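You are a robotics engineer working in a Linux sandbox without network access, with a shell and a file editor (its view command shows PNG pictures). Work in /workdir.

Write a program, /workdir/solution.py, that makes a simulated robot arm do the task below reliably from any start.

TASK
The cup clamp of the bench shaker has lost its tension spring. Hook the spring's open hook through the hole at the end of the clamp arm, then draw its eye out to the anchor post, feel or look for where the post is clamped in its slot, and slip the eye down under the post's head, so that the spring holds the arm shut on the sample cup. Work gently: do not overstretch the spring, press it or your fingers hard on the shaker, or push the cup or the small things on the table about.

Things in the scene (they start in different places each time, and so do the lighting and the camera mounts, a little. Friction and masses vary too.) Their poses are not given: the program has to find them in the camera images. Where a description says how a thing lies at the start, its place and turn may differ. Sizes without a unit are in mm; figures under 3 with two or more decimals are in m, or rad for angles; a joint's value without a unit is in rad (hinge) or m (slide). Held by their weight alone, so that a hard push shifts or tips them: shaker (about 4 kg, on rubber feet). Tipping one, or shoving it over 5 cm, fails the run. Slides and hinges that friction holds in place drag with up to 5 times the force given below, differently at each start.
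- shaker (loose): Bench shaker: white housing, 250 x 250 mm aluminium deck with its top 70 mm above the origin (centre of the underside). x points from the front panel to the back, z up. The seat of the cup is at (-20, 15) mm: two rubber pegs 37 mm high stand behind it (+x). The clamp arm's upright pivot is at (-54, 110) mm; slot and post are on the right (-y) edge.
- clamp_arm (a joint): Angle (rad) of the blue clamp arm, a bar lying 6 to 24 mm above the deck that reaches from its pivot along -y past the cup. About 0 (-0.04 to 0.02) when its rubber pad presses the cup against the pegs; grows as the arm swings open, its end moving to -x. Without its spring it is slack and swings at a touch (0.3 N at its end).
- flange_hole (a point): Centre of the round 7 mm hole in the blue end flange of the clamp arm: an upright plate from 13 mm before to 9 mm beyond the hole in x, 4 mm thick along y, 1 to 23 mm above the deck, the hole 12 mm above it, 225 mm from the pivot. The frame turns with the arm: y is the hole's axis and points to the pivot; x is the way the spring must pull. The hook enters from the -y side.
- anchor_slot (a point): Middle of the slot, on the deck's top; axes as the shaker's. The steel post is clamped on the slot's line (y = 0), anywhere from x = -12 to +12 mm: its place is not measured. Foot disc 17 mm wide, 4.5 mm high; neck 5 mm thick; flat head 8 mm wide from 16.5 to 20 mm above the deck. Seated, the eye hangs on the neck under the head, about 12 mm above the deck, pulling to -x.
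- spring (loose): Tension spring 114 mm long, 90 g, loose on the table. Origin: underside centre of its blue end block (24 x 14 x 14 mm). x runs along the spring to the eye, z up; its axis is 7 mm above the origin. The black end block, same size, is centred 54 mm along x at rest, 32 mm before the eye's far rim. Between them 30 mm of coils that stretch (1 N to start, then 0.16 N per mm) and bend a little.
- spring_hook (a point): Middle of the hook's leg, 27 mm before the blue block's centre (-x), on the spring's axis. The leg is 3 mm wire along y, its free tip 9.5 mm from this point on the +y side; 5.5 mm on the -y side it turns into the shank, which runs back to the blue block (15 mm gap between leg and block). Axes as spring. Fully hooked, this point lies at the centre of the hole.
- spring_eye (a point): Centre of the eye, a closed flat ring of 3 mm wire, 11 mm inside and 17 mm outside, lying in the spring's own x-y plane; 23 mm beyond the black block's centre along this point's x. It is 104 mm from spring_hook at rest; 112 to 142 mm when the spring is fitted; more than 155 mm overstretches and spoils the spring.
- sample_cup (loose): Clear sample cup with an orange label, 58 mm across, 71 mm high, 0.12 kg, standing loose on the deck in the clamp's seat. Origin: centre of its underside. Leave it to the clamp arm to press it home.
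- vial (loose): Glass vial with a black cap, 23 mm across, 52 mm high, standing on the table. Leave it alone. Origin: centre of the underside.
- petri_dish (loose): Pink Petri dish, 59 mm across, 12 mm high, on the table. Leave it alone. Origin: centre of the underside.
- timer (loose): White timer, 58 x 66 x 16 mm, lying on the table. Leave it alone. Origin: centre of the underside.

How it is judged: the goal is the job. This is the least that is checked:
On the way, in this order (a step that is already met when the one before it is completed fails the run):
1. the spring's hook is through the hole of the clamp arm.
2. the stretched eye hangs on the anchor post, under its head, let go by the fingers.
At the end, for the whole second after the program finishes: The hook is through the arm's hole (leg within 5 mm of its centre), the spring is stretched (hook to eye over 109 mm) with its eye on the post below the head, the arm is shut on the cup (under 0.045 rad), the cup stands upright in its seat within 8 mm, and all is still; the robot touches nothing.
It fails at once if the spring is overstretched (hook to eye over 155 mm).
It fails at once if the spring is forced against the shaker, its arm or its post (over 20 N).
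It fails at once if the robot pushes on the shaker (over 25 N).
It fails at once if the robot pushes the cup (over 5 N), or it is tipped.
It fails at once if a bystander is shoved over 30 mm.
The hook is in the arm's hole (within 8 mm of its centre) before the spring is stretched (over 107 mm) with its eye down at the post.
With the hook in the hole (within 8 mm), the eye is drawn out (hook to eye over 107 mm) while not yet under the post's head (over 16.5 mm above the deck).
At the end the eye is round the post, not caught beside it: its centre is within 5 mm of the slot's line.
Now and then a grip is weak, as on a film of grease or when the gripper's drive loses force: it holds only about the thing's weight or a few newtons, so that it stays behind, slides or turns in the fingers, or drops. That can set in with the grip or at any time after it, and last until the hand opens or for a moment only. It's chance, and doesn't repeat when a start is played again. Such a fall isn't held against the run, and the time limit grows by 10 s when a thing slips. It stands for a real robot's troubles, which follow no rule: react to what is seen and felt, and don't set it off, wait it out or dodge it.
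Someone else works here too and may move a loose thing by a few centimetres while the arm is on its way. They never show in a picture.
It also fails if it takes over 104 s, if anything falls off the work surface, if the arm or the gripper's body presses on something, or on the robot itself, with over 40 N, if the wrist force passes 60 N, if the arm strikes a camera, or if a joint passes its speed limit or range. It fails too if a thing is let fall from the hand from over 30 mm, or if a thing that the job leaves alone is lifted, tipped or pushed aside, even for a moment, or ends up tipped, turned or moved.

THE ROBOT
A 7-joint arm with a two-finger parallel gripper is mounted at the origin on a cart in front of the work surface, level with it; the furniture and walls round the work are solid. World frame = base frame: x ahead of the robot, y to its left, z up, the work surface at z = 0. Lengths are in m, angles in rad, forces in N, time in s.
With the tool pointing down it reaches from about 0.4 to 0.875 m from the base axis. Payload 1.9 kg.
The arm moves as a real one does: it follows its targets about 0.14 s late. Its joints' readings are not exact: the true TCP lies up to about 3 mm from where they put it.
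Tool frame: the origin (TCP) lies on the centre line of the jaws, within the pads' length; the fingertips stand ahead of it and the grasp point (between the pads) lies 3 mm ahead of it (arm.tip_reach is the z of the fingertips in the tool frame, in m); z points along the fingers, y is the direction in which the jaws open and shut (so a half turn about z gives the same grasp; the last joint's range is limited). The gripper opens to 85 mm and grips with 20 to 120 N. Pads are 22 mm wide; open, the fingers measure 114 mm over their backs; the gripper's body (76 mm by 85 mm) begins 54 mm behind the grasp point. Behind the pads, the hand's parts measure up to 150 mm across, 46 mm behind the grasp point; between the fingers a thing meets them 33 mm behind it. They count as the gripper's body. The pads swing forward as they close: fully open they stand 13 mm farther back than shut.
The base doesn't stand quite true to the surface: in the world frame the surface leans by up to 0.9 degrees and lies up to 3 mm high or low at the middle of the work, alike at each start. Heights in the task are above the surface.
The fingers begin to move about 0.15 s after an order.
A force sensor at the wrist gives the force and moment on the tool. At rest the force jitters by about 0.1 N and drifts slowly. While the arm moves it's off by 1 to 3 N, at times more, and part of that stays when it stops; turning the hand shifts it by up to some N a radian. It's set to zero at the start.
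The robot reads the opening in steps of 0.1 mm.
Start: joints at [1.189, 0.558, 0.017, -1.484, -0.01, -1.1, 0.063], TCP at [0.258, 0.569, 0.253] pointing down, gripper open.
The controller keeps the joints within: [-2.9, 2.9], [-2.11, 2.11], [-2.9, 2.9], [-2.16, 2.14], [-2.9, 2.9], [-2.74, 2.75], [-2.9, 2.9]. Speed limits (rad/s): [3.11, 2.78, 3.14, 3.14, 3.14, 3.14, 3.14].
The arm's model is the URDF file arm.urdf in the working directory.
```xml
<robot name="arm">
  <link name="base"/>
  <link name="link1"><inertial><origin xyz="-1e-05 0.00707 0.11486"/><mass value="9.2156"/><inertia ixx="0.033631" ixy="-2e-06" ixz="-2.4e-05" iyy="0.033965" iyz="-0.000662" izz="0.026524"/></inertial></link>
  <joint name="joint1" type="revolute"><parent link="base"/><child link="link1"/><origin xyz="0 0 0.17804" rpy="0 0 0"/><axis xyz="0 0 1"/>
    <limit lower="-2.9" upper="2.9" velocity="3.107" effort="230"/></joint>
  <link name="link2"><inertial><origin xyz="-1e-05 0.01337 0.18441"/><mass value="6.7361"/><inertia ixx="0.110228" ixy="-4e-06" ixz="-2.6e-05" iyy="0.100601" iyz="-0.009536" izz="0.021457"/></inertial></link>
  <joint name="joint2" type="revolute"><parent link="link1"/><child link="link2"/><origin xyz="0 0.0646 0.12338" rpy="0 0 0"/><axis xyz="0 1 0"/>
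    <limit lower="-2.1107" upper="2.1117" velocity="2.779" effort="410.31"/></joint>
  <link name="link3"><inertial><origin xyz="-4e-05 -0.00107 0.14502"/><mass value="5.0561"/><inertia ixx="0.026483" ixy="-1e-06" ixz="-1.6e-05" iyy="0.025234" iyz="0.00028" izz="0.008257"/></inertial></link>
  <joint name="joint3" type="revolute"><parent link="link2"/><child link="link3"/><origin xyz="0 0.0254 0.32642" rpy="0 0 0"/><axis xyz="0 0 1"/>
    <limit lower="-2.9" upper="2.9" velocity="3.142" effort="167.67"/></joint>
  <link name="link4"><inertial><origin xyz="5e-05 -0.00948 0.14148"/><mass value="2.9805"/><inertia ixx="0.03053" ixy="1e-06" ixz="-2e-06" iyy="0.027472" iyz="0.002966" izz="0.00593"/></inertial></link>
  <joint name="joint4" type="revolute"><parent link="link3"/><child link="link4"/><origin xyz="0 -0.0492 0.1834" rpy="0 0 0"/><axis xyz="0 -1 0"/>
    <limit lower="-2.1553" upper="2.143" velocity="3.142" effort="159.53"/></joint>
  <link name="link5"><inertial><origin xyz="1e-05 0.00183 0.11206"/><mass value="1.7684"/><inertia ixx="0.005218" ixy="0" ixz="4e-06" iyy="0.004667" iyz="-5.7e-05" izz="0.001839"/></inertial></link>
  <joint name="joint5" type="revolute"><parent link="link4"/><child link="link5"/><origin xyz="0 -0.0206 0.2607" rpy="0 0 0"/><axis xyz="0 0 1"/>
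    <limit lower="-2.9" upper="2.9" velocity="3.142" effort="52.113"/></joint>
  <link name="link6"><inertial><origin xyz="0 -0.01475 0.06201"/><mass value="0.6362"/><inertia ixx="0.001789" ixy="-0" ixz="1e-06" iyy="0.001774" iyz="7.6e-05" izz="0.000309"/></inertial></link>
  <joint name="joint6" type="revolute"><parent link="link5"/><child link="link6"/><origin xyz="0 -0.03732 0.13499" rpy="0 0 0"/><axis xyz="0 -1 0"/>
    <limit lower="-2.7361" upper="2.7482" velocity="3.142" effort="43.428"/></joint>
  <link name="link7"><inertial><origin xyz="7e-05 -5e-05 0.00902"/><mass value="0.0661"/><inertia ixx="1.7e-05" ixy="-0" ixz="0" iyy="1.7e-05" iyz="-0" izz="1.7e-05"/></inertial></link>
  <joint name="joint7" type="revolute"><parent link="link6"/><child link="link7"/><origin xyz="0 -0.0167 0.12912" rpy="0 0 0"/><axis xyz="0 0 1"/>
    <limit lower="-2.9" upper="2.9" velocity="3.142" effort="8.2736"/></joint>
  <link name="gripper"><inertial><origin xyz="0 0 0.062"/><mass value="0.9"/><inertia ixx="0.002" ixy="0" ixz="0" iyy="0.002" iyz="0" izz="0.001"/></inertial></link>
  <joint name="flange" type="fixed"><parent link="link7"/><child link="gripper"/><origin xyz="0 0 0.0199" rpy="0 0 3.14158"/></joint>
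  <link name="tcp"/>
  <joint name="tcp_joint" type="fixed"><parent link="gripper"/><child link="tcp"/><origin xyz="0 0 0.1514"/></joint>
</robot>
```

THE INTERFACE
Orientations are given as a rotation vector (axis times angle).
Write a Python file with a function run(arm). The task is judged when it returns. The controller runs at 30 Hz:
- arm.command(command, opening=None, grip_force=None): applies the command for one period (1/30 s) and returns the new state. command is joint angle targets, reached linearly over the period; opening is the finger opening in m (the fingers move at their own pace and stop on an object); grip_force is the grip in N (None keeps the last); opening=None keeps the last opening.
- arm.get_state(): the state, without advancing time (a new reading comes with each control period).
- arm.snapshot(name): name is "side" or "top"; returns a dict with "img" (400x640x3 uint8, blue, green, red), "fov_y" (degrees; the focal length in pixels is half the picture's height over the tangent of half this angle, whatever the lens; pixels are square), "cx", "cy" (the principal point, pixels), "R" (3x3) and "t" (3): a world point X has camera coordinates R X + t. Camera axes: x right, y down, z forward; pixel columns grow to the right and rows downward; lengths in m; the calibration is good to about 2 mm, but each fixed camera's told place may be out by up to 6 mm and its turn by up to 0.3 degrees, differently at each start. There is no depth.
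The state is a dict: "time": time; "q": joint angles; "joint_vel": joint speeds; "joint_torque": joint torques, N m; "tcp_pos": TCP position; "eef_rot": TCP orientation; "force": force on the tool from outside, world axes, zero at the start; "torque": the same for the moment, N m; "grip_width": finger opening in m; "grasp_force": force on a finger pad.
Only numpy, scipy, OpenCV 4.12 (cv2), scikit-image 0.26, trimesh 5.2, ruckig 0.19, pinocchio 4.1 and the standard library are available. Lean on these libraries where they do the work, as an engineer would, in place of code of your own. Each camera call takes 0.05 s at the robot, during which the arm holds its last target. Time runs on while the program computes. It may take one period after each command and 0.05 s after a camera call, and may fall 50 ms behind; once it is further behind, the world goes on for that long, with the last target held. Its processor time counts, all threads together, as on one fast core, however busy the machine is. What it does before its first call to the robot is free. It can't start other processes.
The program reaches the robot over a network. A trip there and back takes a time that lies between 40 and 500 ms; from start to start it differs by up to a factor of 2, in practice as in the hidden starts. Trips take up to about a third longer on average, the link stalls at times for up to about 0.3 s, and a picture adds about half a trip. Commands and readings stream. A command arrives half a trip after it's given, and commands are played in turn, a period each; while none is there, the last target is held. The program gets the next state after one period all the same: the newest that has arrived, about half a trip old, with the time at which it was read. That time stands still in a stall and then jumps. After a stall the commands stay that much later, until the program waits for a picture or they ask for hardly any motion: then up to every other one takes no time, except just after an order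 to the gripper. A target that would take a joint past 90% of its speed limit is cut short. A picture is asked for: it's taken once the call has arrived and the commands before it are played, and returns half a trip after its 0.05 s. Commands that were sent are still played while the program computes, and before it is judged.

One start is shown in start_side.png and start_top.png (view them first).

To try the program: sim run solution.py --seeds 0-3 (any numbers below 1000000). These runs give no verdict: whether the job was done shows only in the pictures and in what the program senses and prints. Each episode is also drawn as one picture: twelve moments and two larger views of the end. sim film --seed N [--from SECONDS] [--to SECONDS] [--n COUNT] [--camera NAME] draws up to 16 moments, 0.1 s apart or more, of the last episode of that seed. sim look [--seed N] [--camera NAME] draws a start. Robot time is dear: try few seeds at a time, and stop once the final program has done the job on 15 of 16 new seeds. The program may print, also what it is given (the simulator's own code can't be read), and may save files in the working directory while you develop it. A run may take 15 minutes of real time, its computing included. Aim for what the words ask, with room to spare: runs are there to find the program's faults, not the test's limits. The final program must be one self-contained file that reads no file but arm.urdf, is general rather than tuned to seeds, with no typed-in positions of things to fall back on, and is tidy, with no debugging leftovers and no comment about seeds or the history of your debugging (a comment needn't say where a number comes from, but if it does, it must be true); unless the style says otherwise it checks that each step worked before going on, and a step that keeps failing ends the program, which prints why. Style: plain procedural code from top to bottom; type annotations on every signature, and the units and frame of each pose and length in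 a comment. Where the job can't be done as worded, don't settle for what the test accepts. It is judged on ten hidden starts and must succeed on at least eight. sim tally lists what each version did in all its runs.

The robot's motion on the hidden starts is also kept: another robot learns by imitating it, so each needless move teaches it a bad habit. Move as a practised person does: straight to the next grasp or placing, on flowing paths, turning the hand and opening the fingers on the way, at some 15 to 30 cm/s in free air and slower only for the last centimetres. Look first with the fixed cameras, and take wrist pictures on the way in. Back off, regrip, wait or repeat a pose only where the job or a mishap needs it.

View /workdir/start_side.png

View /workdir/start_top.png

```bash
cd /workdir; ls -la; sim --help; sim run --help; sim look --help; sim film --help; nproc; python -V
```

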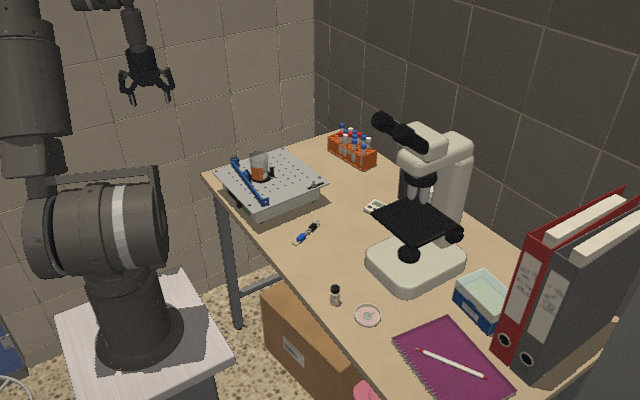

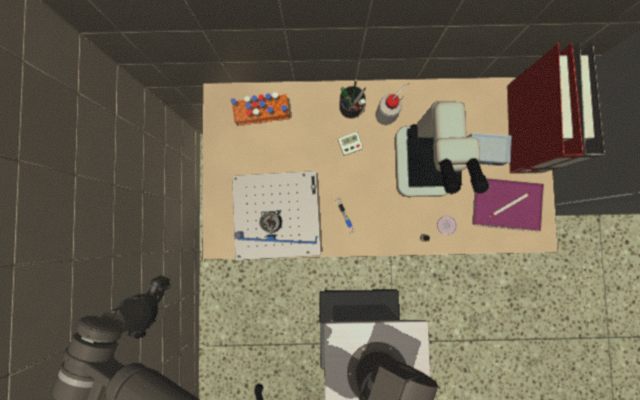

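```text
total 856
drwxr-xr-x  3 agent agent   4096 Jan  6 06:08 .
drwxr-xr-x 23 root  root    4096 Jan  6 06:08 ..
-rw-r--r--  1 agent agent   3485 Jan  1  1970 arm.urdf
drwxr-xr-x  2 agent agent   4096 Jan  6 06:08 pics
-rw-r--r--  1 agent agent 437218 Jan  1  1970 start_side.png
-rw-r--r--  1 agent agent 421433 Jan  1  1970 start_top.png
usage: sim [-h] {run,look,film,tally} ...

positional arguments:
  {run,look,film,tally}

options:
  -h, --help            show this help message and exit
usage: sim run [-h] [--seeds SEEDS] [--film] program

positional arguments:
  program

options:
  -h, --help     show this help message and exit
  --seeds SEEDS
  --film
usage: sim look [-h] [--seed SEED] [--camera CAMERA]

options:
  -h, --help       show this help message and exit
  --seed SEED
  --camera CAMERA
usage: sim film [-h] [--seed SEED] [--from START] [--to STOP] [--n N]
                [--camera CAMERA]

options:
  -h, --help       show this help message and exit
  --seed SEED
  --from START
  --to STOP
  --n N
  --camera CAMERA
4
Python 3.13.15
```

```bash
cd /workdir; cat arm.urdf | head -5; mkdir -p data; cat > grab.py <<'E'
import numpy as np, pickle, time, os, glob
def run(arm):
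    s=arm.get_state()
    out={'state':s,'tip':arm.tip_reach}
    print([a for a in dir(arm) if not a.startswith('_')], arm.tip_reach)
    for n in ('top','side'):
        out[n]=[]
        for i in range(4):
            out[n].append(arm.snapshot(n))
        print(n, arm.get_state()['time'], {k:v for k,v in out[n][0].items() if k!='img'})
    print(s)
    k=len(glob.glob('data/g*.pkl'))
    pickle.dump(out,open(f'data/g{k}.pkl','wb'))
E
time sim run grab.py --seeds 0-3; ls data pics; sim look --seed 1; sim look --seed 1 --camera foo
```

```text
<robot name="arm">
  <link name="base"/>
  <link name="link1"><inertial><origin xyz="-1e-05 0.00707 0.11486"/><mass value="9.2156"/><inertia ixx="0.033631" ixy="-2e-06" ixz="-2.4e-05" iyy="0.033965" iyz="-0.000662" izz="0.026524"/></inertial></link>
  <joint name="joint1" type="revolute"><parent link="base"/><child link="link1"/><origin xyz="0 0 0.17804" rpy="0 0 0"/><axis xyz="0 0 1"/>
    <limit lower="-2.9" upper="2.9" velocity="3.107" effort="230"/></joint>
seed 0: ran (4.4 s)
  peaks (forces smoothed over 0.04 s; joint_speed as a share of its limit): {'wrist_N': 0.09, 'joint_speed': 0.0}
  printed:
    ['IKError', 'command', 'get_state', 'snapshot', 'tip_reach'] 0.022
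    top 1.45 {'fov_y': 48.00396646615194, 'cx': 323.595707612981, 'cy': 195.2932199839816, 'R': array([[ 0.00268633, -0.99997235,  0.00693458],
           [-0.99624318, -0.00327643, -0.0865378 ],
           [ 0.08655813, -0.00667606, -0.99622443]]), 't': array([0.1511795 , 0.55798034, 1.3429301 ])}
    side 2.9917 {'fov_y': 44.26637055699769, 'cx': 314.7429120673532, 'cy': 198.66373044040728, 'R': array([[ 0.81708431, -0.57619002, -0.01944975],
           [-0.34613803, -0.46331391, -0.81579941],
           [ 0.46104414,  0.6733092 , -0.57800781]]), 't': array([-0.3632667 ,  0.30489302,  1.02375125])}
    {'time': 0.0, 'q': array([ 1.18919902,  0.55886322,  0.0173997 , -1.4848277 , -0.01020678,
           -1.09961276,  0.0626076 ]), 'joint_vel': array([-0.00110457, -0.00051392, -0.00059302, -0.00039603, -0.00020092,
            0.0014765 ,  0.00043946]), 'joint_torque': array([-1.21050192e-01, -7.72032175e+01, -2.40205708e+00,  1.50741442e+01,
           -7.27741815e-01,  2.37246851e-02,  7.16297655e-03]), 'tcp_pos': array([0.25739766, 0.56920877, 0.25241282]), 'eef_rot': array([ 2.63908947e+00,  1.70277996e+00, -2.17773590e-03]), 'force': array([0., 0., 0.]), 'torque': array([-0.00442624, -0.00286306, -0.00665777]), 'grasp_force': 0.0, 'grip_width': 0.08542799999999999}
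seed 1: ran (4.26 s)
  peaks (forces smoothed over 0.04 s; joint_speed as a share of its limit): {'wrist_N': 0.09, 'joint_speed': 0.0}
  printed:
    ['IKError', 'command', 'get_state', 'snapshot', 'tip_reach'] 0.022
    top 1.3583 {'fov_y': 48.00396646615194, 'cx': 323.595707612981, 'cy': 195.2932199839816, 'R': array([[-0.01925671, -0.99975832,  0.0106053 ],
           [-0.99789002,  0.01856073, -0.06221741],
           [ 0.06200553, -0.01178103, -0.99800627]]), 't': array([0.14502973, 0.52116699, 1.35247977])}
    side 2.85 {'fov_y': 44.26637055699769, 'cx': 314.7429120673532, 'cy': 198.66373044040728, 'R': array([[ 0.82450473, -0.5657991 , -0.0079576 ],
           [-0.3476247 , -0.4953759 , -0.79609031],
           [ 0.44648518,  0.65914649, -0.60512552]]), 't': array([-0.37593682,  0.29115839,  1.03735016])}
    {'time': 0.0, 'q': array([ 1.18920395,  0.55886774,  0.01739281, -1.48483261, -0.01020539,
           -1.0995997 ,  0.06259784]), 'joint_vel': array([-9.68008236e-04, -1.67104325e-04,  1.18867099e-03,  4.11853649e-04,
           -8.36954640e-05,  7.67648855e-04,  7.07003328e-04]), 'joint_torque': array([-1.20005216e-01, -7.71954419e+01, -2.39831906e+00,  1.50834002e+01,
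           -7.20815392e-01,  2.67110674e-02,  7.04123127e-03]), 'tcp_pos': array([0.25739823, 0.56920935, 0.25240862]), 'eef_rot': array([ 2.63908266e+00,  1.70279101e+00, -2.17111623e-03]), 'force': array([0., 0., 0.]), 'torque': array([ 0.00656996, -0.01503176,  0.0044473 ]), 'grasp_force': 0.0, 'grip_width': 0.08542799999999999}
seed 2: ran (3.28 s)
  peaks (forces smoothed over 0.04 s; joint_speed as a share of its limit): {'wrist_N': 0.09, 'joint_speed': 0.0}
  printed:
    ['IKError', 'command', 'get_state', 'snapshot', 'tip_reach'] 0.022
    top 0.9667 {'fov_y': 48.00396646615194, 'cx': 323.595707612981, 'cy': 195.2932199839816, 'R': array([[-2.93713450e-02, -9.99568565e-01, -9.25678477e-05],
           [-9.96065801e-01,  2.92761656e-02, -8.36410548e-02],
           [ 8.36076791e-02, -2.36444661e-03, -9.96495943e-01]]), 't': array([0.15644384, 0.53737674, 1.36945866])}
    side 1.9167 {'fov_y': 44.26637055699769, 'cx': 314.7429120673532, 'cy': 198.66373044040728, 'R': array([[ 0.82827366, -0.56010712, -0.01558056],
           [-0.33099162, -0.46664803, -0.82017325],
           [ 0.45211424,  0.68448494, -0.57190303]]), 't': array([-0.37204501,  0.32954663,  1.02663059])}
    {'time': 0.0, 'q': array([ 1.1892106 ,  0.55886791,  0.01739599, -1.48482816, -0.01021076,
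           -1.09959574,  0.06260113]), 'joint_vel': array([ 0.00041144,  0.0002055 ,  0.00074003, -0.00107685, -0.00019898,
            0.00029115,  0.00041833]), 'joint_torque': array([-1.21190468e-01, -7.72025791e+01, -2.40994033e+00,  1.50740594e+01,
           -7.25611601e-01,  2.42524053e-02, -1.24758434e-03]), 'tcp_pos': array([0.25739552, 0.56921472, 0.25241014]), 'eef_rot': array([ 2.63907749e+00,  1.70280346e+00, -2.15774316e-03]), 'force': array([0., 0., 0.]), 'torque': array([ 0.00165462,  0.00863227, -0.00470146]), 'grasp_force': 0.0, 'grip_width': 0.08542799999999999}
seed 3: ran (3.72 s)
  peaks (forces smoothed over 0.04 s; joint_speed as a share of its limit): {'wrist_N': 0.09, 'joint_speed': 0.0}
  printed:
    ['IKError', 'command', 'get_state', 'snapshot', 'tip_reach'] 0.022
    top 1.1083 {'fov_y': 48.00396646615194, 'cx': 323.595707612981, 'cy': 195.2932199839816, 'R': array([[-0.01249732, -0.99992028,  0.0018017 ],
           [-0.99748993,  0.01234131, -0.06972472],
           [ 0.06969693, -0.00266855, -0.99756464]]), 't': array([0.14639349, 0.53564668, 1.37074748])}
    side 2.3333 {'fov_y': 44.26637055699769, 'cx': 314.7429120673532, 'cy': 198.66373044040728, 'R': array([[ 0.83562   , -0.54867456,  0.02637145],
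           [-0.30232561, -0.49945756, -0.81187522],
           [ 0.4586267 ,  0.6704464 , -0.5832351 ]]), 't': array([-0.38077463,  0.28815767,  1.03631097])}
    {'time': 0.0, 'q': array([ 1.18920581,  0.55886702,  0.01739106, -1.48482872, -0.01019874,
           -1.09960231,  0.06260269]), 'joint_vel': array([-7.60258165e-05,  3.89804522e-04, -3.90634521e-06, -8.59413025e-04,
           -6.51415835e-04, -5.09418245e-04,  2.96548743e-04]), 'joint_torque': array([-1.13296188e-01, -7.71992586e+01, -2.40588077e+00,  1.50669583e+01,
           -7.25813753e-01,  2.87655694e-02,  8.66403613e-03]), 'tcp_pos': array([0.25739671, 0.56921083, 0.25241023]), 'eef_rot': array([ 2.63909341e+00,  1.70278386e+00, -2.17321815e-03]), 'force': array([0., 0., 0.]), 'torque': array([-0.00437259, -0.00607869, -0.00929538]), 'grasp_force': 0.0, 'grip_width': 0.08542799999999999}
4 run
data:
g0.pkl
g1.pkl
g2.pkl
g3.pkl

pics:
picture: /workdir/pics/look_1.png

real	0m24.111s
user	0m0.025s
sys	0m0.017s
refused: cameras: side, top
```

```bash
cd /workdir; cat > v1.py <<'E'
import pickle,cv2,numpy as np
rows=[]
for k in range(4):
    d=pickle.load(open(f'data/g{k}.pkl','rb'))
    t=d['top'][0]['img'][150:280,210:390]; s=d['side'][0]['img'][135:265,190:370]
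    rows.append(cv2.resize(np.hstack([t,s]),None,fx=5,fy=5,interpolation=cv2.INTER_CUBIC))
    a=np.array([x['img'] for x in d['top']]).astype(float); print(a.std(0,ddof=1).mean(), np.array([x['img'] for x in d['side']]).astype(float).std(0,ddof=1).mean())
cv2.imwrite('a.png',np.vstack(rows[:2]));cv2.imwrite('b.png',np.vstack(rows[2:]))
E
python v1.py
```

View /workdir/a.png

View /workdir/b.png

View /workdir/pics/look_1.png

```text
1.9252256317495722 2.029648150024963
1.9997358900770068 1.9645692416400682
2.0180250674487463 1.9876730600685957
1.977390418833264 2.0850178826684713
```

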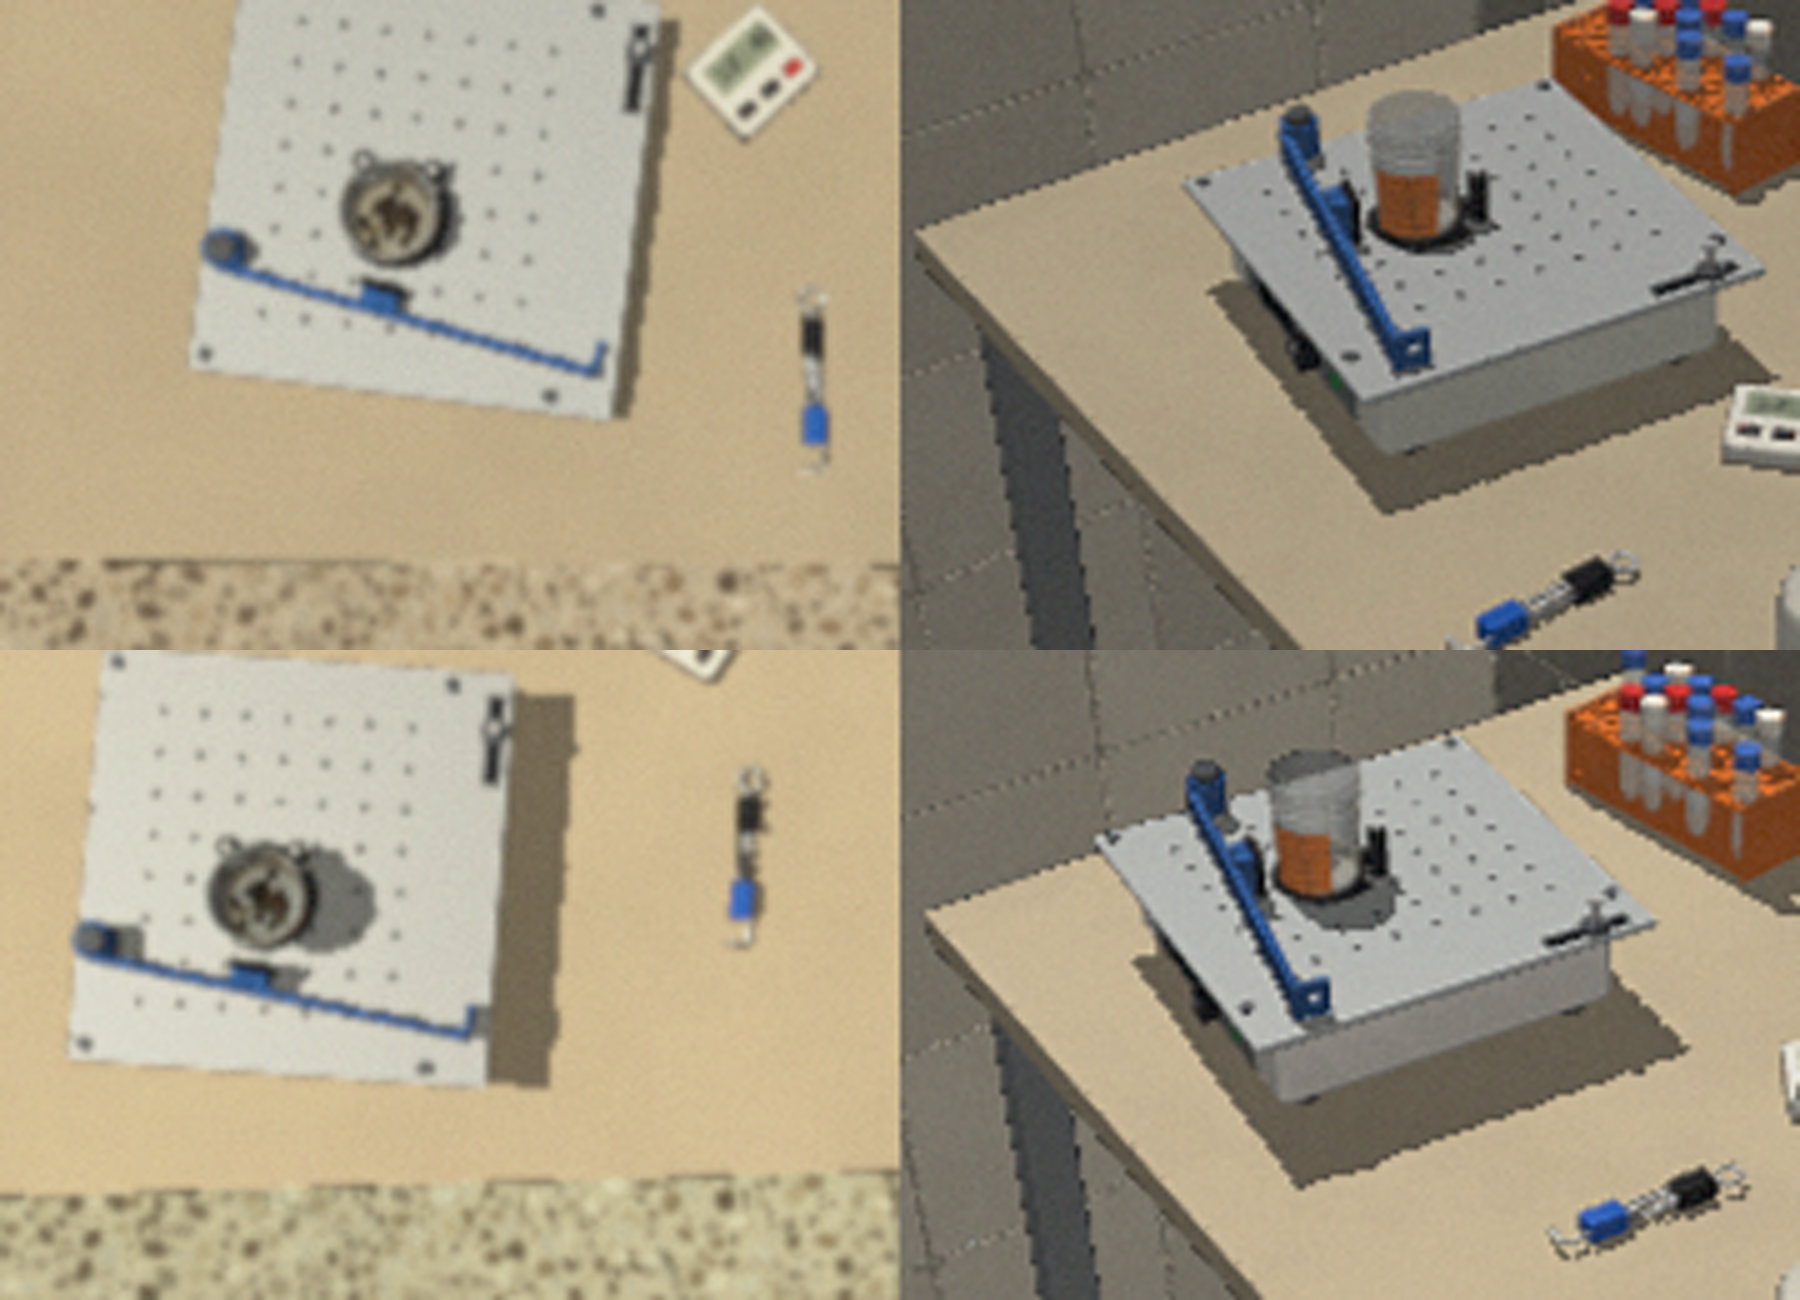

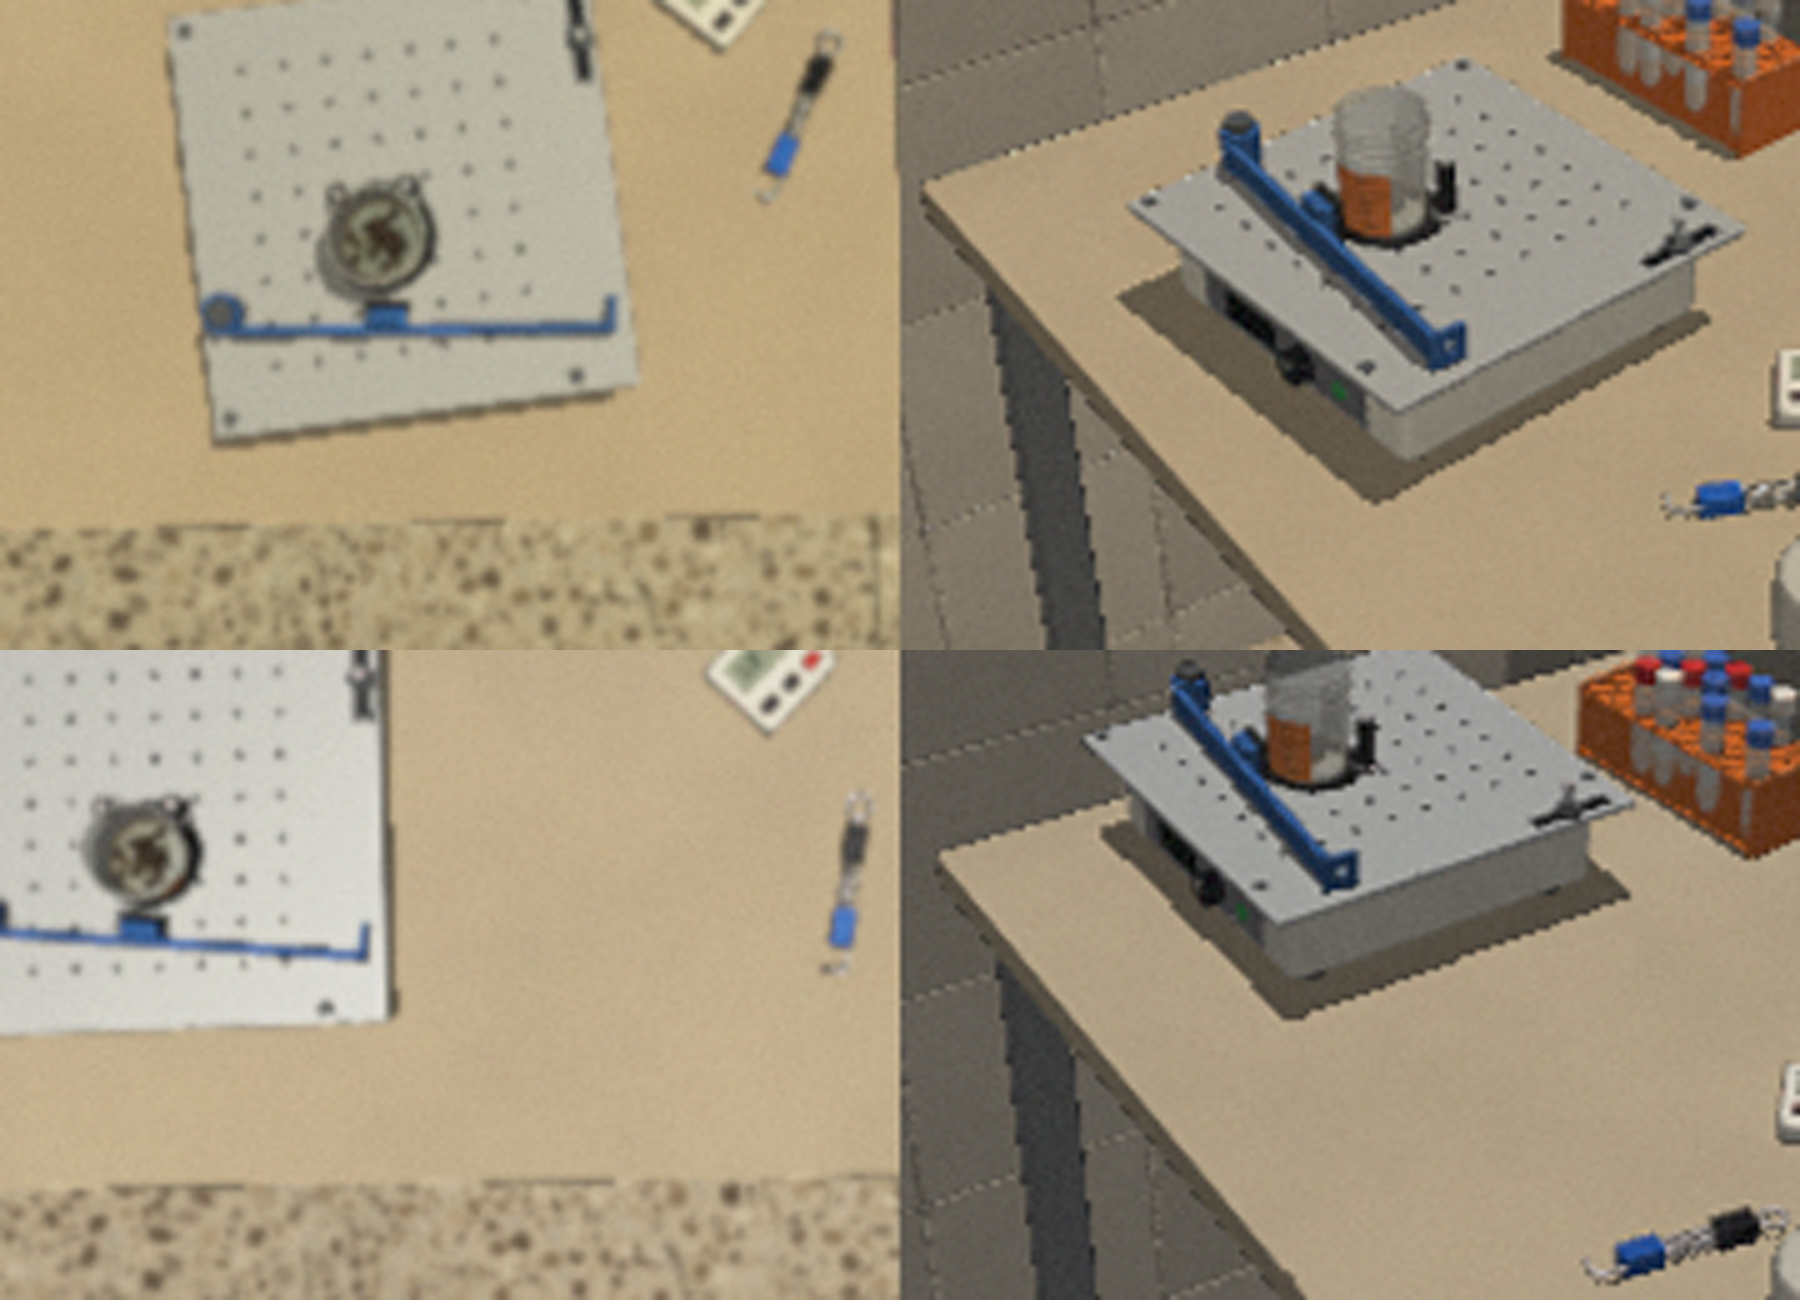

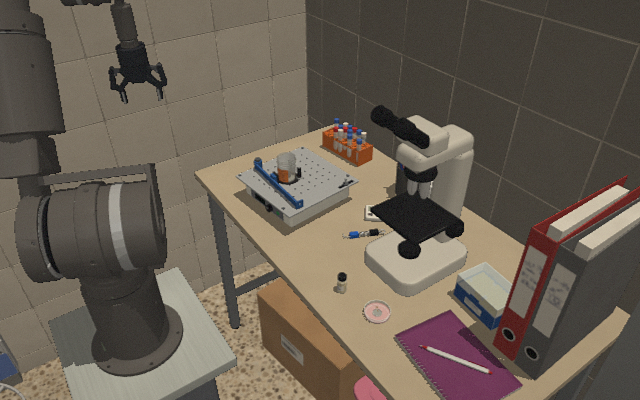

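```bash
cd /workdir; cat > v2.py <<'E'
import pickle,cv2,numpy as np
d=pickle.load(open(f'data/g0.pkl','rb'))
for n in ('top','side'):
    c=d[n][0]; print(-c['R'].T@c['t'])
s=np.mean([x['img'] for x in d['side']],0).astype(np.uint8); t=np.mean([x['img'] for x in d['top']],0).astype(np.uint8)
def z(im,x,y,w=40,h=30,k=15): return cv2.resize(im[y:y+h,x:x+w],None,fx=k,fy=k,interpolation=cv2.INTER_NEAREST)
cv2.imwrite('a.png',np.vstack([np.hstack([z(s,272,190),z(s,330,175),z(s,298,240)]),np.hstack([z(t,305,210),z(t,318,148),z(t,352,215)])]))
a=np.array([x['img'] for x in d['side']]).astype(float); n=a[0]-a[1]
print(np.corrcoef(n[:,:-1,0].ravel(),n[:,1:,0].ravel())[0,1],np.corrcoef(n[...,0].ravel(),n[...,2].ravel())[0,1], n.mean())
a=np.array([x['img'] for x in d['top']]).astype(float); n=a[0]-a[1]
print(np.corrcoef(n[:,:-1,0].ravel(),n[:,1:,0].ravel())[0,1],np.corrcoef(n[...,0].ravel(),n[...,2].ravel())[0,1], n.mean())
E
python v2.py
```

View /workdir/a.png

```text
[0.43923647 0.16196899 1.38509781]
[-0.06963992 -0.75735061  0.83340232]
-0.044323705521266035 0.7327851576246464 -0.0012838541666666667
-0.03902000533941922 0.7294010865776334 -0.0006783854166666667
```

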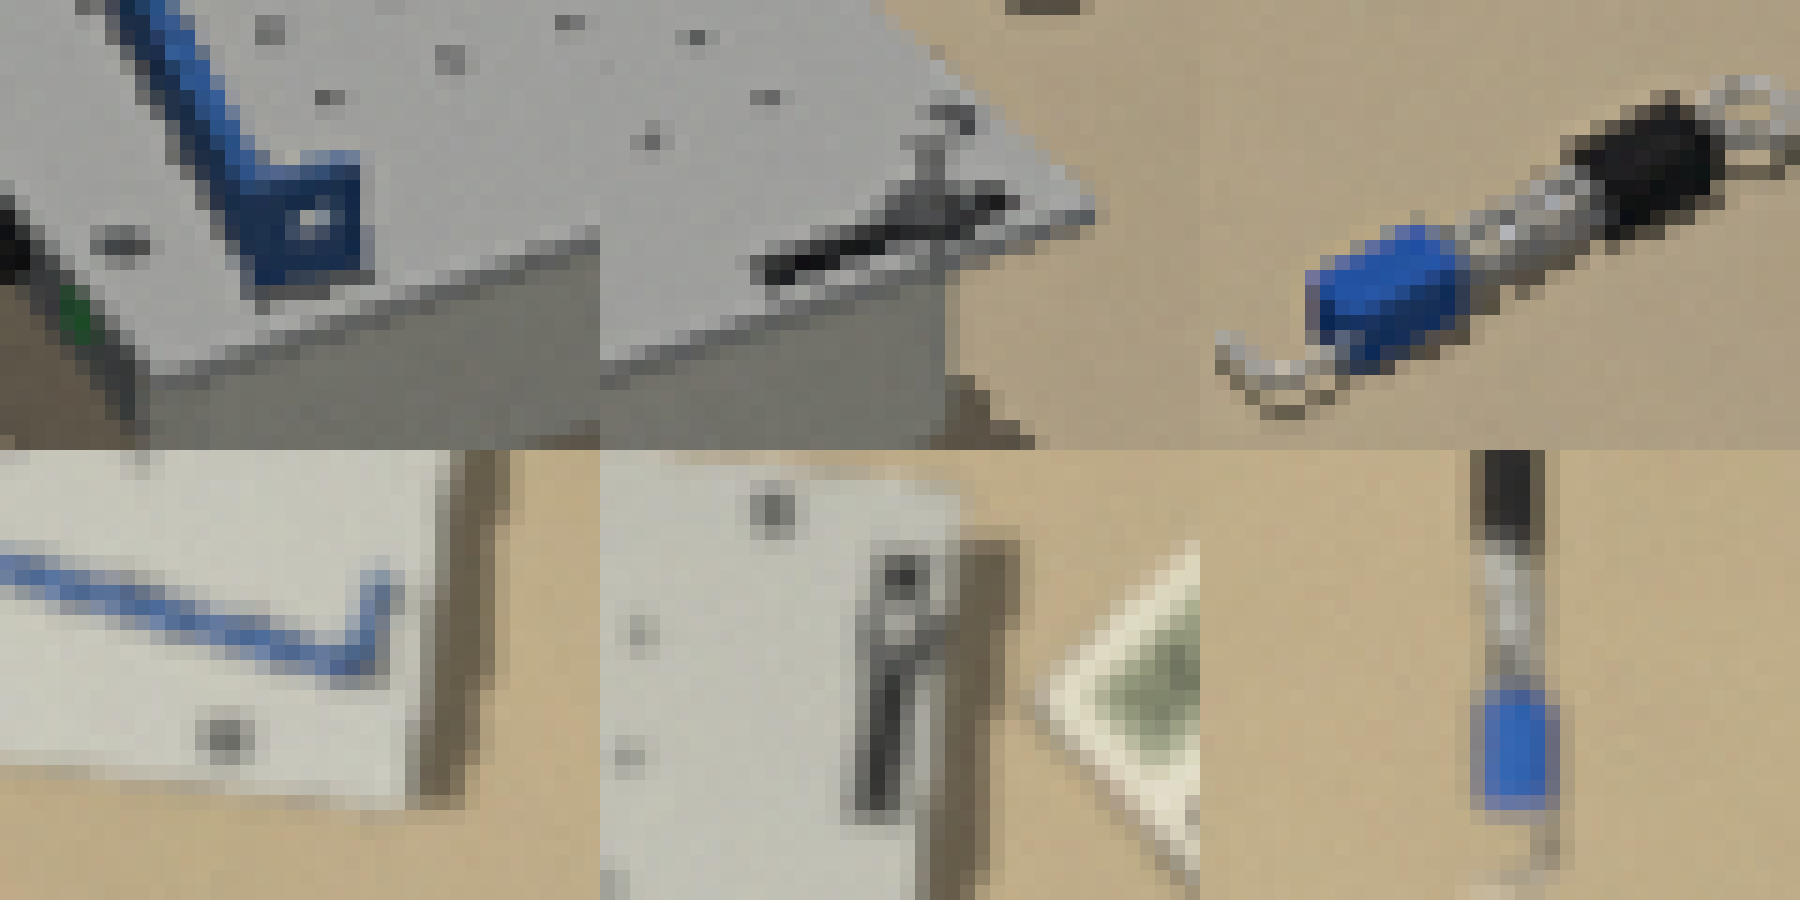

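```bash
cd /workdir; cat > v3.py <<'E'
import pickle,cv2,numpy as np
from scipy.optimize import least_squares
def proj(c,X):
    f=200/np.tan(np.radians(c['fov_y']/2)); p=X@c['R'].T+c['t']; return p[...,:2]/p[...,2:]*f+[c['cx'],c['cy']]
def rect(c,img,x,y,a,z,h=0.14,s=0.00035):
    g=np.arange(-h,h,s); U,V=np.meshgrid(-g,-g)  # rows: -x, cols: -y
    X=np.stack([x+np.cos(a)*V-np.sin(a)*U,y+np.sin(a)*V+np.cos(a)*U,0*U+z],-1)
    m=proj(c,X).astype(np.float32); return cv2.remap(img,m[...,0],m[...,1],cv2.INTER_CUBIC)
out=[]
for k in range(4):
    d=pickle.load(open(f'data/g{k}.pkl','rb')); c=d['top'][0]
    t=np.mean([x['img'] for x in d['top']],0).astype(np.uint8)
    R=rect(c,t,0.58,0.28,0,0.07,0.2,0.001).astype(float)
    m=((R[...,0]/R[...,2]>0.85)|(R.max(2)<60)).astype(np.uint8); m=cv2.morphologyEx(m,cv2.MORPH_OPEN,np.ones((15,15)))
    n,l,st,_=cv2.connectedComponentsWithStats(m); i=l[200,170]; i=1+np.argmax(st[1:,4])
    (u,v),(w,h),a=cv2.minAreaRect(np.argwhere(l==i)[:,::-1].astype(np.float32)); a=(a+45)%90-45
    x,y,a=0.58+0.2-v/1000,0.28+0.2-u/1000,-np.radians(a); print(x,y,a,w,h)
    out.append(rect(c,t,x,y,a,0.07))
cv2.imwrite('a.png',np.vstack([np.hstack(out[:2]),np.hstack(out[2:])]))
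E
python v3.py
```

View /workdir/a.png

```text
0.579725601196289 0.2378693237304688 -0.12010873161014177 252.52957153320312 249.3286590576172
0.5508398742675782 0.30696667480468753 -0.09772690995311377 252.22213745117188 248.69004821777344
0.5383375091552735 0.23433178710937505 0.10801168854310672 246.5068359375 247.35728454589844
0.572023193359375 0.36614785766601565 0.021049625255986297 249.40792846679688 232.9589080810547
```

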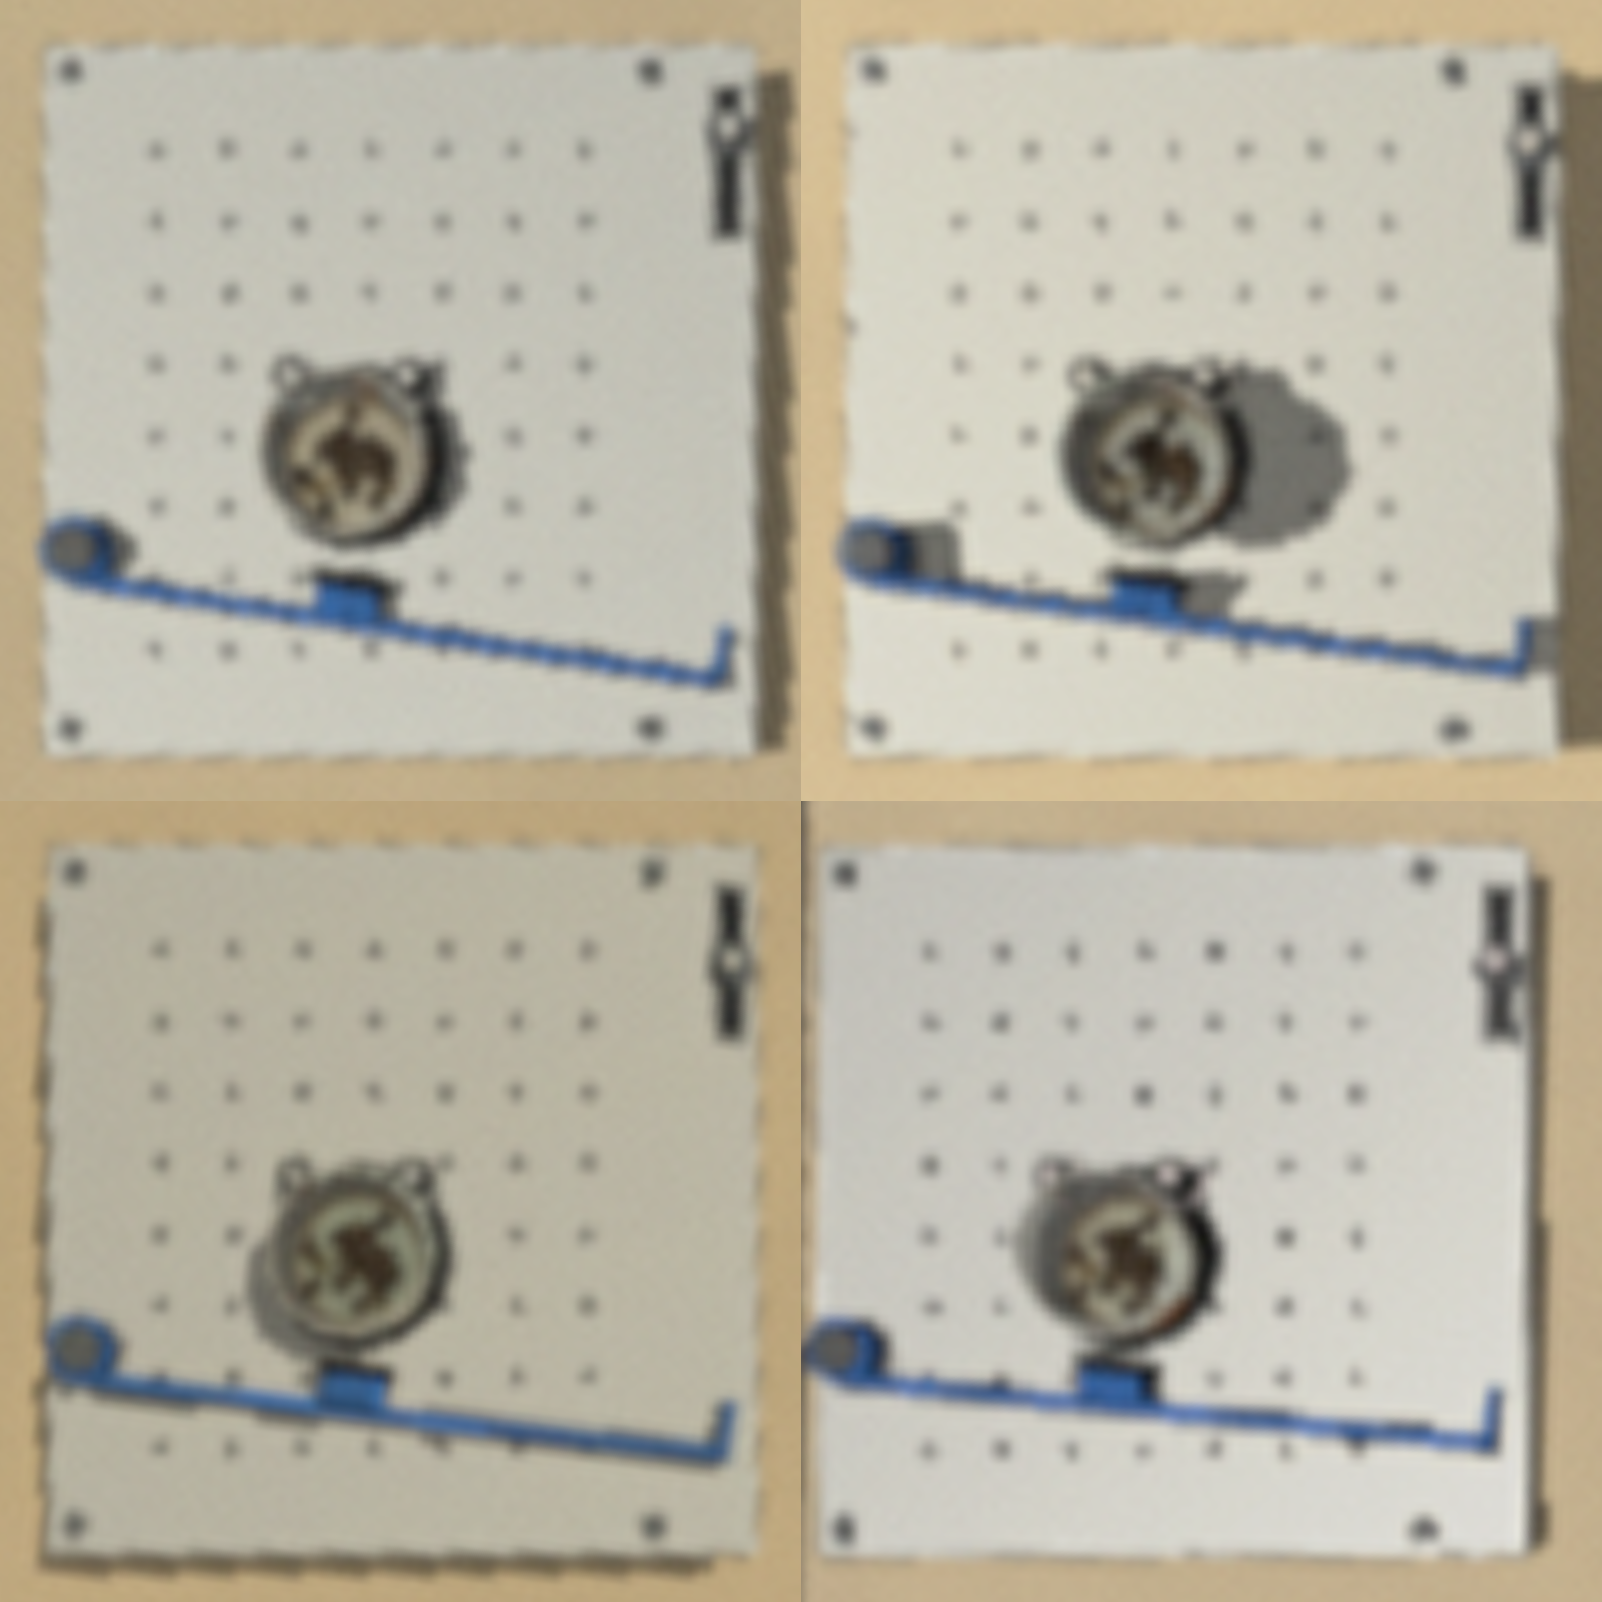

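```bash
cd /workdir; cat > v4.py <<'E'
import pickle,cv2,numpy as np
from scipy.optimize import least_squares
from scipy.spatial.transform import Rotation as Ro
np.set_printoptions(precision=2,suppress=True,linewidth=150)
def proj(c,X):
    f=200/np.tan(np.radians(c['fov_y']/2)); p=X@c['R'].T+c['t']; return p[...,:2]/p[...,2:]*f+[c['cx'],c['cy']]
H=np.array([[x,y,70] for x in np.arange(-87.5,88,25) for y in np.arange(-65,86,25)]+[[115,115,70.5],[-115,115,70.5],[115,-88,70.5],[-115,-88,70.5]])/1e3
def W(p,X): return Ro.from_rotvec([p[4],p[5],0]).apply(Ro.from_rotvec([0,0,p[2]]).apply(X))+[p[0],p[1],p[3]]
def dots(g,uv):
    out=[]
    for u,v in uv:
        i,j=int(round(u)),int(round(v)); w=g[j-3:j+4,i-3:i+4]; b=np.r_[w[0],w[-1],w[1:-1,0],w[1:-1,-1]]
        yy,xx=np.mgrid[j-3:j+4,i-3:i+4]
        d=np.median(b)-w
        d=np.clip(d-4,0,None)*(np.hypot(xx-u,yy-v)<2.6)
        if np.percentile(b,85)-np.percentile(b,15)>14 or d.sum()<20: out.append([np.nan]*2); continue
        out.append([(d*xx).sum()/d.sum(),(d*yy).sum()/d.sum()])
    return np.array(out)
init=[(0.5797,0.2379,-0.120),(0.5508,0.307,-0.098),(0.5383,0.2333,0.108),(0.572,0.358,0.021)]
for k in range(4):
    d=pickle.load(open(f'data/g{k}.pkl','rb')); p=np.r_[init[k],0,0,0]
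    for n in ('top','side'):
        c=d[n][0]; g=c['img'].astype(float).mean(2); p[3:]=0
        if n=='side':
            bh=cv2.GaussianBlur(np.minimum(cv2.morphologyEx(g,cv2.MORPH_BLACKHAT,np.ones((5,5))),40),(0,0),.7); best=(-1,)
            for dx in np.arange(-.012,.012,.001):
                for dy in np.arange(-.012,.012,.001):
                    uv=proj(c,W(p+[dx,dy,0,0,0,0],H)).round().astype(int); best=max(best,(bh[uv[:,1],uv[:,0]].sum(),dx,dy))
            p[:2]+=best[1:]
        for free in (3,3,3,4,6):
            uv=dots(g,proj(c,W(p,H))); ok=~np.isnan(uv[:,0])
            r=least_squares(lambda q:(proj(c,W(np.r_[q,p[free:]],H[ok]))-uv[ok]).ravel(),p[:free],loss='cauchy',f_scale=.25,x_scale=1e-3)
            q=np.r_[r.x,p[free:]]
            if free==3: p=q.copy()
            print(k,n,free,q*1e3,ok.sum(),np.median(abs(r.fun))*1.48) 
        e=uv-proj(c,W(p,H)); print('  screws',e[-4:].ravel())
E
python v4.py | awk '!(/ 3 \[/) || (++c%3==0)'
```

```text
0 top 3 [ 579.94  238.2  -120.35    0.      0.      0.  ] 40 0.08163656115966092
0 top 4 [ 579.94  238.19 -120.35    0.01    0.      0.  ] 40 0.08188487091388538
0 top 6 [ 579.23  237.21 -120.94    1.29  -13.93    8.5 ] 40 0.08270085290778241
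  screws [ nan  nan 0.01 0.08 0.01 0.03  nan  nan]
0 side 3 [ 568.12  232.77 -118.74    0.      0.      0.  ] 29 0.2754573717672906
0 side 4 [ 575.89  243.9  -118.17   -8.88    0.      0.  ] 29 0.1563153645560999
0 side 6 [ 573.97  242.06 -115.32   -7.2     1.21    8.5 ] 29 0.1612982233064679
  screws [  nan   nan   nan   nan -0.2   0.36   nan   nan]
1 top 3 [551.02 306.74 -98.55   0.     0.     0.  ] 35 0.0910746632801181
1 top 4 [550.82 306.53 -98.48   1.74   0.     0.  ] 35 0.08479809570316149
1 top 6 [550.77 306.01 -98.91   2.27  -6.95  -0.21] 35 0.09038413797458532
  screws [  nan   nan   nan   nan  0.08 -0.02  0.19  0.17]
1 side 3 [549.42 313.76 -95.57   0.     0.     0.  ] 29 0.133967516107665
1 side 4 [549.13 313.27 -95.53   0.36   0.     0.  ] 29 0.13456063411574576
1 side 6 [549.84 314.44 -95.86  -0.37   2.5   -1.74] 29 0.11740834600107576
  screws [ nan  nan  nan  nan 0.12 0.1  0.07 0.23]
2 top 3 [539.19 233.55 107.46   0.     0.     0.  ] 37 0.07841792653780942
2 top 4 [539.58 233.84 107.45  -4.09   0.     0.  ] 37 0.09135964292313872
2 top 6 [539.61 233.82 107.42  -4.09  -0.4   -0.36] 37 0.09051965315136215
  screws [nan nan nan nan nan nan nan nan]
2 side 3 [539.25 241.11 105.73   0.     0.     0.  ] 20 0.17451012837828556
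2 side 4 [544.12 248.72 104.88  -6.12   0.     0.  ] 20 0.14888539839735243
2 side 6 [542.76 246.47 105.81  -4.75  -7.34   3.83] 20 0.1251909286533612
  screws [nan nan nan nan nan nan nan nan]
3 top 3 [572.49 351.48  19.94   0.     0.     0.  ] 30 0.12683221595895247
3 top 4 [572.97 352.18  19.93  -4.11   0.     0.  ] 30 0.1498886980643806
3 top 6 [572.39 351.42  20.21  -2.61  -8.04   6.74] 30 0.13603154481600085
  screws [nan nan nan nan nan nan nan nan]
3 side 3 [569.67 344.14  20.86   0.     0.     0.  ] 24 0.21686560386973952
3 side 4 [578.78 359.39  18.57 -10.76   0.     0.  ] 24 0.15610003282392768
3 side 6 [577.25 356.1   17.58  -8.87 -12.05   1.09] 24 0.14769328588233066
  screws [nan nan nan nan nan nan nan nan]
```

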